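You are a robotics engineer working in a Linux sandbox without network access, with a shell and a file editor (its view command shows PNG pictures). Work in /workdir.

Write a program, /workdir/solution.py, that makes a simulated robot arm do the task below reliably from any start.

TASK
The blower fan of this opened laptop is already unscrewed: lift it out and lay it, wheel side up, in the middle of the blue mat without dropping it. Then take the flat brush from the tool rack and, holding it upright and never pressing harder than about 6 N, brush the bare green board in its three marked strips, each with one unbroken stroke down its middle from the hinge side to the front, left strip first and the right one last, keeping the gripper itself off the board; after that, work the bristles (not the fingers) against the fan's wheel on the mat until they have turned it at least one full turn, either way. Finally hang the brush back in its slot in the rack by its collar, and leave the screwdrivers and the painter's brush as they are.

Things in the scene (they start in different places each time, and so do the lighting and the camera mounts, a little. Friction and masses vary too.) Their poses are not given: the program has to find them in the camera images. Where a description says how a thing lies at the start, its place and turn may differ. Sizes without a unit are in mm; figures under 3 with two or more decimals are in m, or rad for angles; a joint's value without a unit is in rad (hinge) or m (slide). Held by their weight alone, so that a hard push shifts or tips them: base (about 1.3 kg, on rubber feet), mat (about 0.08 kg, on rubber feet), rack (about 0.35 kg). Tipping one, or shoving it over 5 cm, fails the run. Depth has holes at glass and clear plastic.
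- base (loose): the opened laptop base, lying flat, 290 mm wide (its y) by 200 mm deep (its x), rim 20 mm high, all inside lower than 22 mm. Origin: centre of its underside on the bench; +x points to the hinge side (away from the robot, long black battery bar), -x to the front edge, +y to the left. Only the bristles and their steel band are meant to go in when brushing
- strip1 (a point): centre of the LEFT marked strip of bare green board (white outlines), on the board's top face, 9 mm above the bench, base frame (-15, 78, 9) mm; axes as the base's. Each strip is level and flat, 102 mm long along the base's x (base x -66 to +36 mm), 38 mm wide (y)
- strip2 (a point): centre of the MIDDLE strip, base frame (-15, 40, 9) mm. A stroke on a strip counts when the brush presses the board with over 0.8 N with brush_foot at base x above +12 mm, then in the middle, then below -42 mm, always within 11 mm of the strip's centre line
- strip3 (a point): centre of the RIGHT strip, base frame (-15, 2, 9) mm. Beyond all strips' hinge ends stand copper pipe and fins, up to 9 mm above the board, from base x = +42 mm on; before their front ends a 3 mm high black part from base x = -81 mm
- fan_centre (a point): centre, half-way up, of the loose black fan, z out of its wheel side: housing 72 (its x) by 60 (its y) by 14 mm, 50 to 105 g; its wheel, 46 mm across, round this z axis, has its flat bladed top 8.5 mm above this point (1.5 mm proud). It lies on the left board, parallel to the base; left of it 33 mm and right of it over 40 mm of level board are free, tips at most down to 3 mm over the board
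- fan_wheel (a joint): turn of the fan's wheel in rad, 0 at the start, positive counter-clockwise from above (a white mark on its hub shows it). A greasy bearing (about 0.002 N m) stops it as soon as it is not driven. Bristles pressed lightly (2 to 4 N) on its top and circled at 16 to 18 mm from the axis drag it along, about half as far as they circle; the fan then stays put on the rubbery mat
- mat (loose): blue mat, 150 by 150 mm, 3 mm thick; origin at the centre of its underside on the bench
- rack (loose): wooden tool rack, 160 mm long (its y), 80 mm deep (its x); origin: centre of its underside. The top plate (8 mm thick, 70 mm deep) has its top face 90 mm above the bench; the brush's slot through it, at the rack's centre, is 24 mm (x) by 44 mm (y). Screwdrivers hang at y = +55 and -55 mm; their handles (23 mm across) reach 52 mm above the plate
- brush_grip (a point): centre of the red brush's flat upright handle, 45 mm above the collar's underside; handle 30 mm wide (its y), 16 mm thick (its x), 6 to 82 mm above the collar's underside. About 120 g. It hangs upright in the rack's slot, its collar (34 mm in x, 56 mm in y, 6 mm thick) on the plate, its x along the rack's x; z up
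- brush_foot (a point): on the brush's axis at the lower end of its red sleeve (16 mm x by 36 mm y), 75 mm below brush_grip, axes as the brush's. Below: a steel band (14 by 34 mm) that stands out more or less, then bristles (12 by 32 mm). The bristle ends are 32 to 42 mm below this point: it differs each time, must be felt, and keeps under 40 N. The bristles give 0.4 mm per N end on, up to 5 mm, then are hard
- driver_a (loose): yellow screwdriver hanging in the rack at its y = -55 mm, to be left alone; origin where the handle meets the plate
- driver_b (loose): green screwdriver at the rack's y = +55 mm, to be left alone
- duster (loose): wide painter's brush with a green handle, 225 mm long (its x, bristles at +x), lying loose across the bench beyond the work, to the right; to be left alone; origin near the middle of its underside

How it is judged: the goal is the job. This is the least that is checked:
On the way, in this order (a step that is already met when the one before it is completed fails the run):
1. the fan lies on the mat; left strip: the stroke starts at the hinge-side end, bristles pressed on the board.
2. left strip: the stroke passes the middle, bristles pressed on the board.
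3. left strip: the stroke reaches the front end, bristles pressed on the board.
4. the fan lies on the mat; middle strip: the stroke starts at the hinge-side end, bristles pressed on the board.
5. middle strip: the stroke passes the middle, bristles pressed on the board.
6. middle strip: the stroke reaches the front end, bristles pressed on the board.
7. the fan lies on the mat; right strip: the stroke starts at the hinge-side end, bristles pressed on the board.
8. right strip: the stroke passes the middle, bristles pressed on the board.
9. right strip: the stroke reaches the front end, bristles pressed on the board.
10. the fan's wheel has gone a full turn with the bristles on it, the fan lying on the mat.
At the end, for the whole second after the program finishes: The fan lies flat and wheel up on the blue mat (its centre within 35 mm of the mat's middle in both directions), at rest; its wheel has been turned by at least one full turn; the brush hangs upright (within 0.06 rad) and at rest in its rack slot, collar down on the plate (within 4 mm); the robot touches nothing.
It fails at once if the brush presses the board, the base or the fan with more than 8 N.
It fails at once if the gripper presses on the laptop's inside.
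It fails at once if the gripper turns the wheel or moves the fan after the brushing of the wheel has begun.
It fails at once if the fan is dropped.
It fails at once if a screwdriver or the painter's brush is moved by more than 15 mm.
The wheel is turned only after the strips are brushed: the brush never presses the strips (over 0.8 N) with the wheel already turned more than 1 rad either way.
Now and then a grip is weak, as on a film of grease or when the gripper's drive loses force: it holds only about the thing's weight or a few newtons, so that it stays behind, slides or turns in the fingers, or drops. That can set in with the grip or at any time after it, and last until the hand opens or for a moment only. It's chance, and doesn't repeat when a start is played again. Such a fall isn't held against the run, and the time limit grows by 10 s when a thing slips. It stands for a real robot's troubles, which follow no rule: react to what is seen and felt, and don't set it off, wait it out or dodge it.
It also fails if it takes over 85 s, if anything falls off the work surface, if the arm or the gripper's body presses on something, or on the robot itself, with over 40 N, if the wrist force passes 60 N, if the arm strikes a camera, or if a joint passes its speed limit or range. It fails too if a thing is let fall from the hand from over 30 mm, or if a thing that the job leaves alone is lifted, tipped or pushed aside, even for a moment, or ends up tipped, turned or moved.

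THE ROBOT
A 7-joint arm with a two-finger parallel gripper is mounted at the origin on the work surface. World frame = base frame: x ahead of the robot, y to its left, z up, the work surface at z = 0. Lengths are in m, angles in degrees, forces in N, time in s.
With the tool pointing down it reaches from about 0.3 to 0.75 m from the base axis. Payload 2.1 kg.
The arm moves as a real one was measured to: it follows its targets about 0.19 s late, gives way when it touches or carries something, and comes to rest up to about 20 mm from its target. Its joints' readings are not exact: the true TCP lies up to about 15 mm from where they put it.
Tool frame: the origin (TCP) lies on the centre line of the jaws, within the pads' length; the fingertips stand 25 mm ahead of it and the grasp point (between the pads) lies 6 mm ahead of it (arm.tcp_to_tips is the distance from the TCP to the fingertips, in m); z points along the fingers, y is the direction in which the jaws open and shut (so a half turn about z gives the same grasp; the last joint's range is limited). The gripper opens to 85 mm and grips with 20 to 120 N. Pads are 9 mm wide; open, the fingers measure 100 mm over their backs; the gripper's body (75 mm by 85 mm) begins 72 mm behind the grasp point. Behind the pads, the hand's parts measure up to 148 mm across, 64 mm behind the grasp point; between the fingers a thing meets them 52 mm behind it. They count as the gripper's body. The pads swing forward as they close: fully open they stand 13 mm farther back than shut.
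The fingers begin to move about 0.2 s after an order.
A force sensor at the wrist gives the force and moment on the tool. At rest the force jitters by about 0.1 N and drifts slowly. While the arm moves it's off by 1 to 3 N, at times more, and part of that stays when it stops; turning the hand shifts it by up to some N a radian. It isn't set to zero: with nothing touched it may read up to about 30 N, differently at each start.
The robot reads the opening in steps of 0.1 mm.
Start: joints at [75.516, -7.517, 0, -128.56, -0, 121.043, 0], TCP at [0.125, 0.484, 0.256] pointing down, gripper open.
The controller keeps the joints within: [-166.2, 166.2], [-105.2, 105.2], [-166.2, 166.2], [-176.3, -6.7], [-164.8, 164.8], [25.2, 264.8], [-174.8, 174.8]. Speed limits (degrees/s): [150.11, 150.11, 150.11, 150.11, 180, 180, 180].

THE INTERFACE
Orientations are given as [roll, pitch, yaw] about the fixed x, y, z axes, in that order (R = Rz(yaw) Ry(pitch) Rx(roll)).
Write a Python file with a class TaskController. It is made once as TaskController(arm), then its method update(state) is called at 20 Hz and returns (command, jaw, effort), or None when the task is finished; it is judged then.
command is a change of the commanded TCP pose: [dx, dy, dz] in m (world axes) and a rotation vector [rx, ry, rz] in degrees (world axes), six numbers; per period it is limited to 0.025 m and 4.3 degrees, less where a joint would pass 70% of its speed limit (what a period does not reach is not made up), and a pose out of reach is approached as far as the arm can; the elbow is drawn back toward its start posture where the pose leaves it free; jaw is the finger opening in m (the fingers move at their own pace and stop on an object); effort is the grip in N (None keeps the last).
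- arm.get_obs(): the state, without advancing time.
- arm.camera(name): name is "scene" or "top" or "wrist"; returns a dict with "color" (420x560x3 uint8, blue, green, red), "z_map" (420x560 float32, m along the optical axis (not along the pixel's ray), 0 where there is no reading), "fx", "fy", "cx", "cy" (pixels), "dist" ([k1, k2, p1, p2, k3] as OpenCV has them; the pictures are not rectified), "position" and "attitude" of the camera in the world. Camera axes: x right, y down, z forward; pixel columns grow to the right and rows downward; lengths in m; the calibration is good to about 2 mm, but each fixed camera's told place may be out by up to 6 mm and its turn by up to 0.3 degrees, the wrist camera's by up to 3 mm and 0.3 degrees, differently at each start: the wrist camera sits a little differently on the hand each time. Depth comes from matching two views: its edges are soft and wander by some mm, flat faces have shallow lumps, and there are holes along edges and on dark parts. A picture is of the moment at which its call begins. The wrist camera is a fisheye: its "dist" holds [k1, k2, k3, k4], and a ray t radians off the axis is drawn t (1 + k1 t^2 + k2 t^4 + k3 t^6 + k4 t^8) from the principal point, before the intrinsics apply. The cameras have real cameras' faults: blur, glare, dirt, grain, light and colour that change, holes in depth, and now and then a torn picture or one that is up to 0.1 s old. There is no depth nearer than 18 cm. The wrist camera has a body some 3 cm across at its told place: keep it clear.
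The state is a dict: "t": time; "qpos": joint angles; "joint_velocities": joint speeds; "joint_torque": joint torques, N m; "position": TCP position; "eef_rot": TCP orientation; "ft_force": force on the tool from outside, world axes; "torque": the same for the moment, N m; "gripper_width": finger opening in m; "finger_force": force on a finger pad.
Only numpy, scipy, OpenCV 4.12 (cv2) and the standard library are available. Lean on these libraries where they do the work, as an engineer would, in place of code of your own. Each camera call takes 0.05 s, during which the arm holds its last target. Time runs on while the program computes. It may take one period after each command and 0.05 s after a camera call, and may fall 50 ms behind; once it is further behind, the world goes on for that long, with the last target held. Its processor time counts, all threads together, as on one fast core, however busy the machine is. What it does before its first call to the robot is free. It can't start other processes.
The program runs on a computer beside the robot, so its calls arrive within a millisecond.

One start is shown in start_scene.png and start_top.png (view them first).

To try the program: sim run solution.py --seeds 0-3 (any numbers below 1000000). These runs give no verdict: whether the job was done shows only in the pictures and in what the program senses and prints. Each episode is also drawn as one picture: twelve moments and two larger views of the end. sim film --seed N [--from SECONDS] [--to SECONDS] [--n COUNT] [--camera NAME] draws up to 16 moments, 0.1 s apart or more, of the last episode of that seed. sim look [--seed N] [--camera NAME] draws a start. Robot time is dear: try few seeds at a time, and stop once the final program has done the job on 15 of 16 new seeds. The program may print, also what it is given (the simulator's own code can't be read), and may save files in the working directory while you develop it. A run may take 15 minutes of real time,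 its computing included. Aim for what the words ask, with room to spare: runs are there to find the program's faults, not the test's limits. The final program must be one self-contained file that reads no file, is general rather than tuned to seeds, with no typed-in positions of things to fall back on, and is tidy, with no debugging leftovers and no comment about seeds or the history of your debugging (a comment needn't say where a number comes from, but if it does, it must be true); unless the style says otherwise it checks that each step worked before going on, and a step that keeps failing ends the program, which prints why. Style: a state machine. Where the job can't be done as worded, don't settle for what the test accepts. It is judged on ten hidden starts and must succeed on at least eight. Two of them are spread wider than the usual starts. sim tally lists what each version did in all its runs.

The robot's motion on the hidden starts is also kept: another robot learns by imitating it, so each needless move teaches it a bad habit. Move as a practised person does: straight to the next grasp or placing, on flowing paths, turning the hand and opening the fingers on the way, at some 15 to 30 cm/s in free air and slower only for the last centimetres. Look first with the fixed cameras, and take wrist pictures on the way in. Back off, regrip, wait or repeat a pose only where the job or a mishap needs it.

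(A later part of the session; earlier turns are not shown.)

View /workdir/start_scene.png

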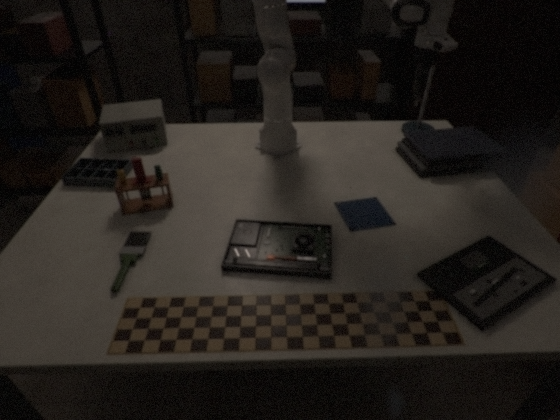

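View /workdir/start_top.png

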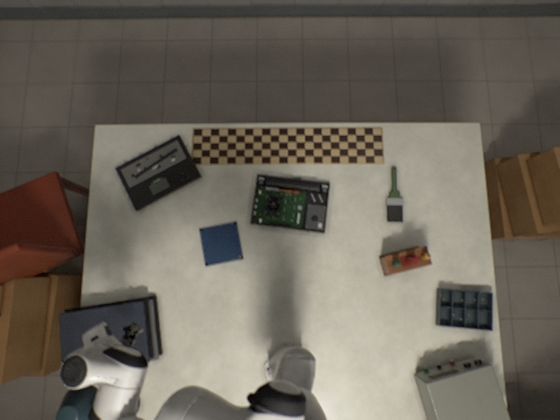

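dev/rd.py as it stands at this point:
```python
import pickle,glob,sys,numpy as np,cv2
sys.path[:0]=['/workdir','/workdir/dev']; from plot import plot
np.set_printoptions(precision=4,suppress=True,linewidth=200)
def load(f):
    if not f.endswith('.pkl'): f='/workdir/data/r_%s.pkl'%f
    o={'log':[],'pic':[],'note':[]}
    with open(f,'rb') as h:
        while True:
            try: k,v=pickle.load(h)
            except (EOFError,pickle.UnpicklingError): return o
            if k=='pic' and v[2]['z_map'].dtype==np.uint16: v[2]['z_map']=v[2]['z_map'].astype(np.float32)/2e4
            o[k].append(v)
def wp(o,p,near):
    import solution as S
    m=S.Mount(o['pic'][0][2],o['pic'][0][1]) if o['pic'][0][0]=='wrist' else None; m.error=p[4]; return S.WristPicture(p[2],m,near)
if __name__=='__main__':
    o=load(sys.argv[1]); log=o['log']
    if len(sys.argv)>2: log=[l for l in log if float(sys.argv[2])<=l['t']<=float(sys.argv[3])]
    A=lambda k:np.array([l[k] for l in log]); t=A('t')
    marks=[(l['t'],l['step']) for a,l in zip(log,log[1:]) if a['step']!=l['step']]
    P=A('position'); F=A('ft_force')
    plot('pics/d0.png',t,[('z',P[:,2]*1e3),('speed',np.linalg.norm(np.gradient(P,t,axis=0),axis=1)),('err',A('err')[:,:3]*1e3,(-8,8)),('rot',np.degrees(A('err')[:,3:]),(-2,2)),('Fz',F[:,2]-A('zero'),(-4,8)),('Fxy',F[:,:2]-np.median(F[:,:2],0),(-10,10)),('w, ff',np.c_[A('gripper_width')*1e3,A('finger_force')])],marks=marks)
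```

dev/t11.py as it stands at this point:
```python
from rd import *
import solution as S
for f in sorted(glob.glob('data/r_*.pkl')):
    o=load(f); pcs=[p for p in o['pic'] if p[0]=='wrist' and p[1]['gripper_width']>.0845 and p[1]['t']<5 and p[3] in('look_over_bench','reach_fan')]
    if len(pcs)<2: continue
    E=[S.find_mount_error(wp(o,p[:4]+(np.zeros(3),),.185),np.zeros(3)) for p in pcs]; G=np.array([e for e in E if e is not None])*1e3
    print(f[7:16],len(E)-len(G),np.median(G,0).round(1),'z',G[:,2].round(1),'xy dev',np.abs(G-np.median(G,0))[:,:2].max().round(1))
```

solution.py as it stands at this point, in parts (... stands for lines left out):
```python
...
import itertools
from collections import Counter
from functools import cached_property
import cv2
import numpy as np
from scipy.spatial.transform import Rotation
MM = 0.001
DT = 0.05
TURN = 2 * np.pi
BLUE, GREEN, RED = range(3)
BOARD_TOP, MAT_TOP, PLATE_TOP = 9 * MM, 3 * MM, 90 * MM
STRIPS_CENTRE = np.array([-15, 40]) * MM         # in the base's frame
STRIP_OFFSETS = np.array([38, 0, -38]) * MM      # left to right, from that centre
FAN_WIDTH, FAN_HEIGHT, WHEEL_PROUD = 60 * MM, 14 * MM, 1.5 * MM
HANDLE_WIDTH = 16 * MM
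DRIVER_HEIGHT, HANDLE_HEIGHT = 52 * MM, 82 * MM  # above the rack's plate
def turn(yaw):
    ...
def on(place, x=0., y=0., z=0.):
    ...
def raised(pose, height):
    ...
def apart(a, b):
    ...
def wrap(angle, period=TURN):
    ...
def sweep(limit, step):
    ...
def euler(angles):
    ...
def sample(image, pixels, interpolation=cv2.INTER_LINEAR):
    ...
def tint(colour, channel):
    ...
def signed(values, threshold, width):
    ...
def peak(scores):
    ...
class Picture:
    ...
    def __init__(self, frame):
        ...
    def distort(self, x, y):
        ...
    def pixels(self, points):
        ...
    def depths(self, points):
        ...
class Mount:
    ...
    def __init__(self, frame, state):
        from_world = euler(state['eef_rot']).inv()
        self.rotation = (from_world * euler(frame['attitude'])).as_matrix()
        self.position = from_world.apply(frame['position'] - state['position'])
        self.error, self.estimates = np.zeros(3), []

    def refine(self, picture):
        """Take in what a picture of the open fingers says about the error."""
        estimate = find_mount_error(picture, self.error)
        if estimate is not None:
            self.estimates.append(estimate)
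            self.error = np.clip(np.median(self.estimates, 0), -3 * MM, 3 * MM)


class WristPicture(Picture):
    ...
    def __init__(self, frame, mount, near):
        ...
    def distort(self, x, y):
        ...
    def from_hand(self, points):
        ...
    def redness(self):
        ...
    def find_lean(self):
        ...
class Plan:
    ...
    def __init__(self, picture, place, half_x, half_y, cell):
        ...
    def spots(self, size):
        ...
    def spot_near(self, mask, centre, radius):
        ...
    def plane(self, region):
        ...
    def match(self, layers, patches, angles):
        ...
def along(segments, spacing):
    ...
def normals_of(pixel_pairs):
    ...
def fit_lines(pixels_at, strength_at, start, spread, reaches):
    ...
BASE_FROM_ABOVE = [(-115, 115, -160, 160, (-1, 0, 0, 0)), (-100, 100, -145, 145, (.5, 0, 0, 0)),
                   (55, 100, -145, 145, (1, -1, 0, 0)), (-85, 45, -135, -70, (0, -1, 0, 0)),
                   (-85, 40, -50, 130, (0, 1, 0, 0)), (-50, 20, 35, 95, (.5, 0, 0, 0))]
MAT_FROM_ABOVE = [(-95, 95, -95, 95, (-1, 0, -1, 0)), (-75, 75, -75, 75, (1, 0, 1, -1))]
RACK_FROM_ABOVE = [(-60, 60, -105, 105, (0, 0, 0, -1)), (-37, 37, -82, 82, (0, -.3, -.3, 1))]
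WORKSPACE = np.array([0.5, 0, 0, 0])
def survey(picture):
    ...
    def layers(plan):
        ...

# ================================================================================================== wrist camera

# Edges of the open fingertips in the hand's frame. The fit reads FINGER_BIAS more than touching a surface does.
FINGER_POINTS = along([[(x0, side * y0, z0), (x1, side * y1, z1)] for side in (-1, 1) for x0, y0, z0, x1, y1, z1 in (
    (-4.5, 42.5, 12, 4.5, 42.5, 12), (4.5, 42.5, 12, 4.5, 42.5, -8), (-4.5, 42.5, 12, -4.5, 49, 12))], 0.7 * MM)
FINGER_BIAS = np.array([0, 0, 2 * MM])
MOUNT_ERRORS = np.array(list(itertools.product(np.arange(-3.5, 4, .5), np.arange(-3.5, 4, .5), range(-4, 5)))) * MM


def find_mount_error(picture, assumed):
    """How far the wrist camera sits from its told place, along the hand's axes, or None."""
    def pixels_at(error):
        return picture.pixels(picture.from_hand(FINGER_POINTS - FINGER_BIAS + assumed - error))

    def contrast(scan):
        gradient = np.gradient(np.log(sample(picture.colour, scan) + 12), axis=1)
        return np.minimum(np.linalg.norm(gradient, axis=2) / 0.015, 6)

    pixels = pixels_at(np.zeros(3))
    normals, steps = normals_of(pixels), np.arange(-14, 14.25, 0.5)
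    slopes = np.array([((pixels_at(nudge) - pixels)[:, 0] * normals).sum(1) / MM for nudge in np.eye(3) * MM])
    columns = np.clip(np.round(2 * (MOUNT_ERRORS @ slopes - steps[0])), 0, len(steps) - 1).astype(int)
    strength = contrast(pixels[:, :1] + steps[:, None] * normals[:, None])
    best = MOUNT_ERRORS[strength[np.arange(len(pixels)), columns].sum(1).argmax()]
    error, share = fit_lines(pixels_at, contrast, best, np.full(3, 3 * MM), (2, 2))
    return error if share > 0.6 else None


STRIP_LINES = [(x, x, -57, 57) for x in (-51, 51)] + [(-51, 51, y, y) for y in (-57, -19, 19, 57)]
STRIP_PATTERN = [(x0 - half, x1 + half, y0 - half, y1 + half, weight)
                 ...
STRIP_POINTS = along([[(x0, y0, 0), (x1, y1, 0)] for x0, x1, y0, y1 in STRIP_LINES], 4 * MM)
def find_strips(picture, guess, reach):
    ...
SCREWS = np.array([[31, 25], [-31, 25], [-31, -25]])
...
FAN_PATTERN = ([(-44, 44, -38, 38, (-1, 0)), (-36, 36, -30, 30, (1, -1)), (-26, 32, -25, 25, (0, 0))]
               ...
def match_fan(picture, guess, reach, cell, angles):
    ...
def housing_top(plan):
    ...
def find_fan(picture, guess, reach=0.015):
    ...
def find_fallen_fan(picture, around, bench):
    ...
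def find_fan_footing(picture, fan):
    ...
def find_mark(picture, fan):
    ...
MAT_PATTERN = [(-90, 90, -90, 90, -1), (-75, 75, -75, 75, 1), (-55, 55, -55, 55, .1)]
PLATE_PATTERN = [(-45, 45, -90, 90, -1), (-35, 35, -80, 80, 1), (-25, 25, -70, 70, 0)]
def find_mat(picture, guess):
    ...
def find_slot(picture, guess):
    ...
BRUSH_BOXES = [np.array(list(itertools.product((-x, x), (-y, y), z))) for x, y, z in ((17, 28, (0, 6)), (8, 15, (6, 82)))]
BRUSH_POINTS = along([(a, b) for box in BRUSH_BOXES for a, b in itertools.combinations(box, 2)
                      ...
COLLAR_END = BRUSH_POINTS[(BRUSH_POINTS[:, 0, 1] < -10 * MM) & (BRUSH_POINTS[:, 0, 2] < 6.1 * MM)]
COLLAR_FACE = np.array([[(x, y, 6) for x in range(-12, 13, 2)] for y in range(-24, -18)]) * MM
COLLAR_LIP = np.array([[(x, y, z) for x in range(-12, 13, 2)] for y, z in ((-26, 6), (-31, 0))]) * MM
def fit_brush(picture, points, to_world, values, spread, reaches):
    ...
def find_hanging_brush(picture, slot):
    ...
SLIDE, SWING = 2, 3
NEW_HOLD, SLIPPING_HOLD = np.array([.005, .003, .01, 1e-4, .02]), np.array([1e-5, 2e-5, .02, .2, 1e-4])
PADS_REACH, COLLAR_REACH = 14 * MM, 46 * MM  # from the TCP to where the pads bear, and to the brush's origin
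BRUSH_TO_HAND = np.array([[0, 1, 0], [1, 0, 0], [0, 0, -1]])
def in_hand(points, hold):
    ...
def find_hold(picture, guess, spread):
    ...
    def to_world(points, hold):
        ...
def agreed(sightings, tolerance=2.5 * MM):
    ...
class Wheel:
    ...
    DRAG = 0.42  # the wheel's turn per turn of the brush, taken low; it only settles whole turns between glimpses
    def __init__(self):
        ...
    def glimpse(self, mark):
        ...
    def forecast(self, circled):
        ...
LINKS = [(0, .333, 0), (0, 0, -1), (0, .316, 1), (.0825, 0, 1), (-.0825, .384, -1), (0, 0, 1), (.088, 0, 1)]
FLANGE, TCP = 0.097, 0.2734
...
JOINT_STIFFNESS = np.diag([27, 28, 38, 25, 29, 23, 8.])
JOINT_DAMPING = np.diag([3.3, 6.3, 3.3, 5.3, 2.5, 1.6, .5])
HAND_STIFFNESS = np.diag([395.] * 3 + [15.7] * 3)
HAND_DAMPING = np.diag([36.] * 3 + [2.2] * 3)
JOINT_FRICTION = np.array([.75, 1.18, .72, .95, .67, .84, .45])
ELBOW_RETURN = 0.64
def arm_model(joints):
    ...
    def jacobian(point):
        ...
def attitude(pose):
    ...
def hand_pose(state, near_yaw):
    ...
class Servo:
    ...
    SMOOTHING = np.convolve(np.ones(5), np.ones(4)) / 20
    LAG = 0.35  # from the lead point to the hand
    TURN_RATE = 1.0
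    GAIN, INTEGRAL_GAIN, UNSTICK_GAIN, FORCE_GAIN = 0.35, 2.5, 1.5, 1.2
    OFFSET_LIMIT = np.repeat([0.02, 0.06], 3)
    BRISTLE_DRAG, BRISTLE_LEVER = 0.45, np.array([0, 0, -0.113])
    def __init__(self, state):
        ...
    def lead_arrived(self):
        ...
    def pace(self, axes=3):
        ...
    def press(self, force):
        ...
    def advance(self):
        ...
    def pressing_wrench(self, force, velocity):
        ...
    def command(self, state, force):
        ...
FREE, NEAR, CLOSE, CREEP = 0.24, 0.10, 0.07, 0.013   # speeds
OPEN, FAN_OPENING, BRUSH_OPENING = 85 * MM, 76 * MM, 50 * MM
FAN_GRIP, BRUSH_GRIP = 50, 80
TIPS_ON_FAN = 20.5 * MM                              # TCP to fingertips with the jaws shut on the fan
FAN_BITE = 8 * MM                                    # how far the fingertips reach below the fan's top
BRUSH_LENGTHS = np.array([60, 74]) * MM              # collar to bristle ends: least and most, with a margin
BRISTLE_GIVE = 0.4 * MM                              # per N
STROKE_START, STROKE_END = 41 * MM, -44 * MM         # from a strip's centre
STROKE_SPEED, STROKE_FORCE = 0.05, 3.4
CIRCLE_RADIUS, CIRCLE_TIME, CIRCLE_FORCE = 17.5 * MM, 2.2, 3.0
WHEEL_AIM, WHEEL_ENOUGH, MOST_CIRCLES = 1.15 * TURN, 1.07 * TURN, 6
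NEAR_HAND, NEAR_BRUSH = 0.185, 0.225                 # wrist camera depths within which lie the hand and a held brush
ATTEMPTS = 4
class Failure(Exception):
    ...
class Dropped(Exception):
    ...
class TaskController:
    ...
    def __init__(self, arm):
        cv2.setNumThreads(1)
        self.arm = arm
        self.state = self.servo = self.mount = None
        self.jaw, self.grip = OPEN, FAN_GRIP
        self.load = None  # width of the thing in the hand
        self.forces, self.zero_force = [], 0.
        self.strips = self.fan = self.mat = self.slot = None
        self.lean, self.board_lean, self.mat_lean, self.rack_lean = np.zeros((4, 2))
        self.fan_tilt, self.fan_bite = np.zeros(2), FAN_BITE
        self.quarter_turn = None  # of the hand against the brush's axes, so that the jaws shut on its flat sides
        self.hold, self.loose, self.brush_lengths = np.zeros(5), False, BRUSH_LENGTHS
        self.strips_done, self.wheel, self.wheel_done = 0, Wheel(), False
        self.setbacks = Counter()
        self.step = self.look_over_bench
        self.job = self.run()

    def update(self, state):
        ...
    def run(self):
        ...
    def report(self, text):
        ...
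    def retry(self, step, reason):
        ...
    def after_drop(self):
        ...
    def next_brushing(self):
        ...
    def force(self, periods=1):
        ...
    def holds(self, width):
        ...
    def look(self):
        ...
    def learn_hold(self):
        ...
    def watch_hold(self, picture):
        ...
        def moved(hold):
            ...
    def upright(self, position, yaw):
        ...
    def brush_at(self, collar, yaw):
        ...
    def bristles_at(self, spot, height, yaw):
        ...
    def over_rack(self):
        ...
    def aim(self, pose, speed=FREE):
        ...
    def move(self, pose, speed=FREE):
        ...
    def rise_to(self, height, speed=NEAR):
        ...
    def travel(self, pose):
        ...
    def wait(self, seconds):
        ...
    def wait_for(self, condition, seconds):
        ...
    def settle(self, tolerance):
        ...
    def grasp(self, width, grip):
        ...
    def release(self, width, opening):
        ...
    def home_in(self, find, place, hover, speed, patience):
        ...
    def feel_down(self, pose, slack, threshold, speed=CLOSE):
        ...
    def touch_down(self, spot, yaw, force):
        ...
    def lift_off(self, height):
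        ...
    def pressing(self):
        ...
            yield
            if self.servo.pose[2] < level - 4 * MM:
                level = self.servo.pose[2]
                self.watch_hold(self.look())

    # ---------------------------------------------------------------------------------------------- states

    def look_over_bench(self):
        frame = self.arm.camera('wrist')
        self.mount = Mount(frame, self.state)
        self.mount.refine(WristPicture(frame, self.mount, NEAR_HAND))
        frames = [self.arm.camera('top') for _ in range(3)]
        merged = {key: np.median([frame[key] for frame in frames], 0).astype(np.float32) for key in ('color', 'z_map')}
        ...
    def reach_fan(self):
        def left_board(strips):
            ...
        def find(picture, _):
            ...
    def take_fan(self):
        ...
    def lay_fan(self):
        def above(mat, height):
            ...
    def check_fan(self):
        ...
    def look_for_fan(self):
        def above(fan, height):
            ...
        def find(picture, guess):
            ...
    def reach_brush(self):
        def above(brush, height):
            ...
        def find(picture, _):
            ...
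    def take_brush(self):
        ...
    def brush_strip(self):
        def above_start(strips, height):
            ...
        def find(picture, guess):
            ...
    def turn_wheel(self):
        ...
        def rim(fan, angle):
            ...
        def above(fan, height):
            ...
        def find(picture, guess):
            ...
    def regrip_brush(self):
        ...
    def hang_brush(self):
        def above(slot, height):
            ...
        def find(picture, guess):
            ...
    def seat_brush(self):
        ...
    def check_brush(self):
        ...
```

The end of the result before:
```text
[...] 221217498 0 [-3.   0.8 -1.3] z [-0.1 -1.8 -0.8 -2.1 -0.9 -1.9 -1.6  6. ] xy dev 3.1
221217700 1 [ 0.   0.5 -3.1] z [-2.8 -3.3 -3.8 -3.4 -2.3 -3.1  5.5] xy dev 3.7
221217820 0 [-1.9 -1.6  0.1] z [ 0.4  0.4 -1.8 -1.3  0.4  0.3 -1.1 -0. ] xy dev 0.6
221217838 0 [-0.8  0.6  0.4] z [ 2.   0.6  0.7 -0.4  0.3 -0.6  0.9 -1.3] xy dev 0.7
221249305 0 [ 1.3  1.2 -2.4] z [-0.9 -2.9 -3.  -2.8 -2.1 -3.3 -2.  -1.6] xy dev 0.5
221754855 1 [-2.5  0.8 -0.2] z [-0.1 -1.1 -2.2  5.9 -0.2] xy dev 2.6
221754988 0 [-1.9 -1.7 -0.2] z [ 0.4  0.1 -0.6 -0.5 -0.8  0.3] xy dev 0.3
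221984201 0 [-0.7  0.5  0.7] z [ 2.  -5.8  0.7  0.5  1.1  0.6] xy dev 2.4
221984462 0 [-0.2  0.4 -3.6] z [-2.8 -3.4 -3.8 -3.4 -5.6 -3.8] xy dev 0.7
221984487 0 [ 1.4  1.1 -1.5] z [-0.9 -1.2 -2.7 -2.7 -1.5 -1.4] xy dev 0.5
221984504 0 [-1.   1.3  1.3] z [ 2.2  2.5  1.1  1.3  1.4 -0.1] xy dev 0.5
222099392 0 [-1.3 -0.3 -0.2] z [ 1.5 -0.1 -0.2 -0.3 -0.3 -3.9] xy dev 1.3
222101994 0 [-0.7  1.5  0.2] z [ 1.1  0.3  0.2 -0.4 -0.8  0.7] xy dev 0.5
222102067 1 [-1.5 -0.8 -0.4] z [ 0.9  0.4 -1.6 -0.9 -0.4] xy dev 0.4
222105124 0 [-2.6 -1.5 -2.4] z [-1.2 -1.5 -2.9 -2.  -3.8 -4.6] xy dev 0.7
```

```bash
cd /workdir; python3 - <<'E'
s=open('solution.py').read()
def rep(a,b,n=1):
    global s
    assert s.count(a)>=1,a
    s=s.replace(a,b)
rep("self.error, self.estimates = np.zeros(3), []","self.error, self.colours = np.zeros(3), []")
rep('''        estimate = find_mount_error(picture, self.error)
        if estimate is not None:
            self.estimates.append(estimate)
            self.error = np.clip(np.median(self.estimates, 0), -3 * MM, 3 * MM)''','''        self.colours.append(picture.colour)
        error = find_mount_error(picture, self.error, self.colours[-6:])
        if error is not None:
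            self.error = np.clip(error, -3 * MM, 3 * MM)''')
rep('''def find_mount_error(picture, assumed):
    """How far the wrist camera sits from its told place, along the hand's axes, or None."""''','''def find_mount_error(picture, assumed, colours):
    """How far the wrist camera sits from its told place, along the hand's axes, or None.

    The fingers keep their pixels while the background changes, so several colour images are pooled.
    """''')
rep('''        gradient = np.gradient(np.log(sample(picture.colour, scan) + 12), axis=1)
        return np.minimum(np.linalg.norm(gradient, axis=2) / 0.015, 6)''','''        gradients = np.gradient(np.log([sample(colour, scan) + 12 for colour in colours]), axis=2)
        return np.minimum(np.linalg.norm(gradients, axis=3) / 0.015, 6).mean(0)''')
rep("range(-4, 5)","range(-3, 4)")
open('solution.py','w').write(s)
E
cat > dev/t11.py <<'E'
from rd import *
import solution as S
for f in sorted(glob.glob('data/r_*.pkl')):
    o=load(f); pcs=[wp(o,p[:4]+(np.zeros(3),),.185) for p in o['pic'] if p[0]=='wrist' and p[1]['gripper_width']>.0845 and p[1]['t']<5 and p[3] in('look_over_bench','reach_fan') and not .5<p[1]['t']<2.3]
    if len(pcs)<2: continue
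    E=[S.find_mount_error(pcs[k],np.zeros(3),[p.colour for p in pcs[:k+1]]) for k in range(len(pcs))]; G=np.array([e if e is not None else [np.nan]*3 for e in E])*1e3
    print(f[7:16],G[-1].round(1),'z',G[:,2].round(1))
E
python3 dev/t11.py
```

```text
221056021 [-1.8  1.1  1.4] z [1.9 1.6 2.2 1.6 1.6 1.4]
221217498 [-2.5  0.5 -0.4] z [-0.1 -0.7 -0.5 -0.6 -0.6 -0.4]
221217700 [ 0.3  0.2 -2.4] z [-2.8 -2.3 -2.2 -2.5 -2.5 -2.4]
221217820 [-1.5 -1.8  0.5] z [0.4 0.4 0.6 0.6 0.4 0.5]
221217838 [-0.5  0.4  1.1] z [2.  1.7 1.5 1.3 1.2 1.1]
221249305 [ 1.6  1.  -1.5] z [-0.9 -2.  -1.5 -1.5 -1.5 -1.5]
221754855 [-2.4  0.5 -0.4] z [-0.1 -0.7 -0.9 -1.1 -0.8 -0.4]
221754988 [-1.5 -1.9  0.3] z [0.4 0.7 0.5 0.2 0.3 0.3]
221984201 [-0.5  0.4  1.2] z [2.  1.7 1.3 1.2 1.3 1.2]
221984462 [ 0.3  0.1 -2.8] z [-2.8 -2.5 -2.7 -2.7 -2.8 -2.8]
221984487 [ 1.6  1.  -1.3] z [-0.9 -1.1 -1.3 -1.3 -1.3 -1.3]
221984504 [-0.5  1.   2.1] z [2.1 2.5 2.1 2.  1.9 2.1]
222099392 [-0.9 -0.4  0.1] z [1.5 0.9 0.5 0.3 0.2 0.1]
222101994 [-0.1  1.2  1.4] z [1.1 0.8 1.2 0.8 1.4 1.4]
222102067 [-1.2 -1.   0.1] z [ 0.9  0.9  0.3  0.2 -0.   0.1]
222105124 [-2.  -1.7 -1.5] z [-1.2 -1.1 -1.4 -1.5 -1.4 -1.5]
```

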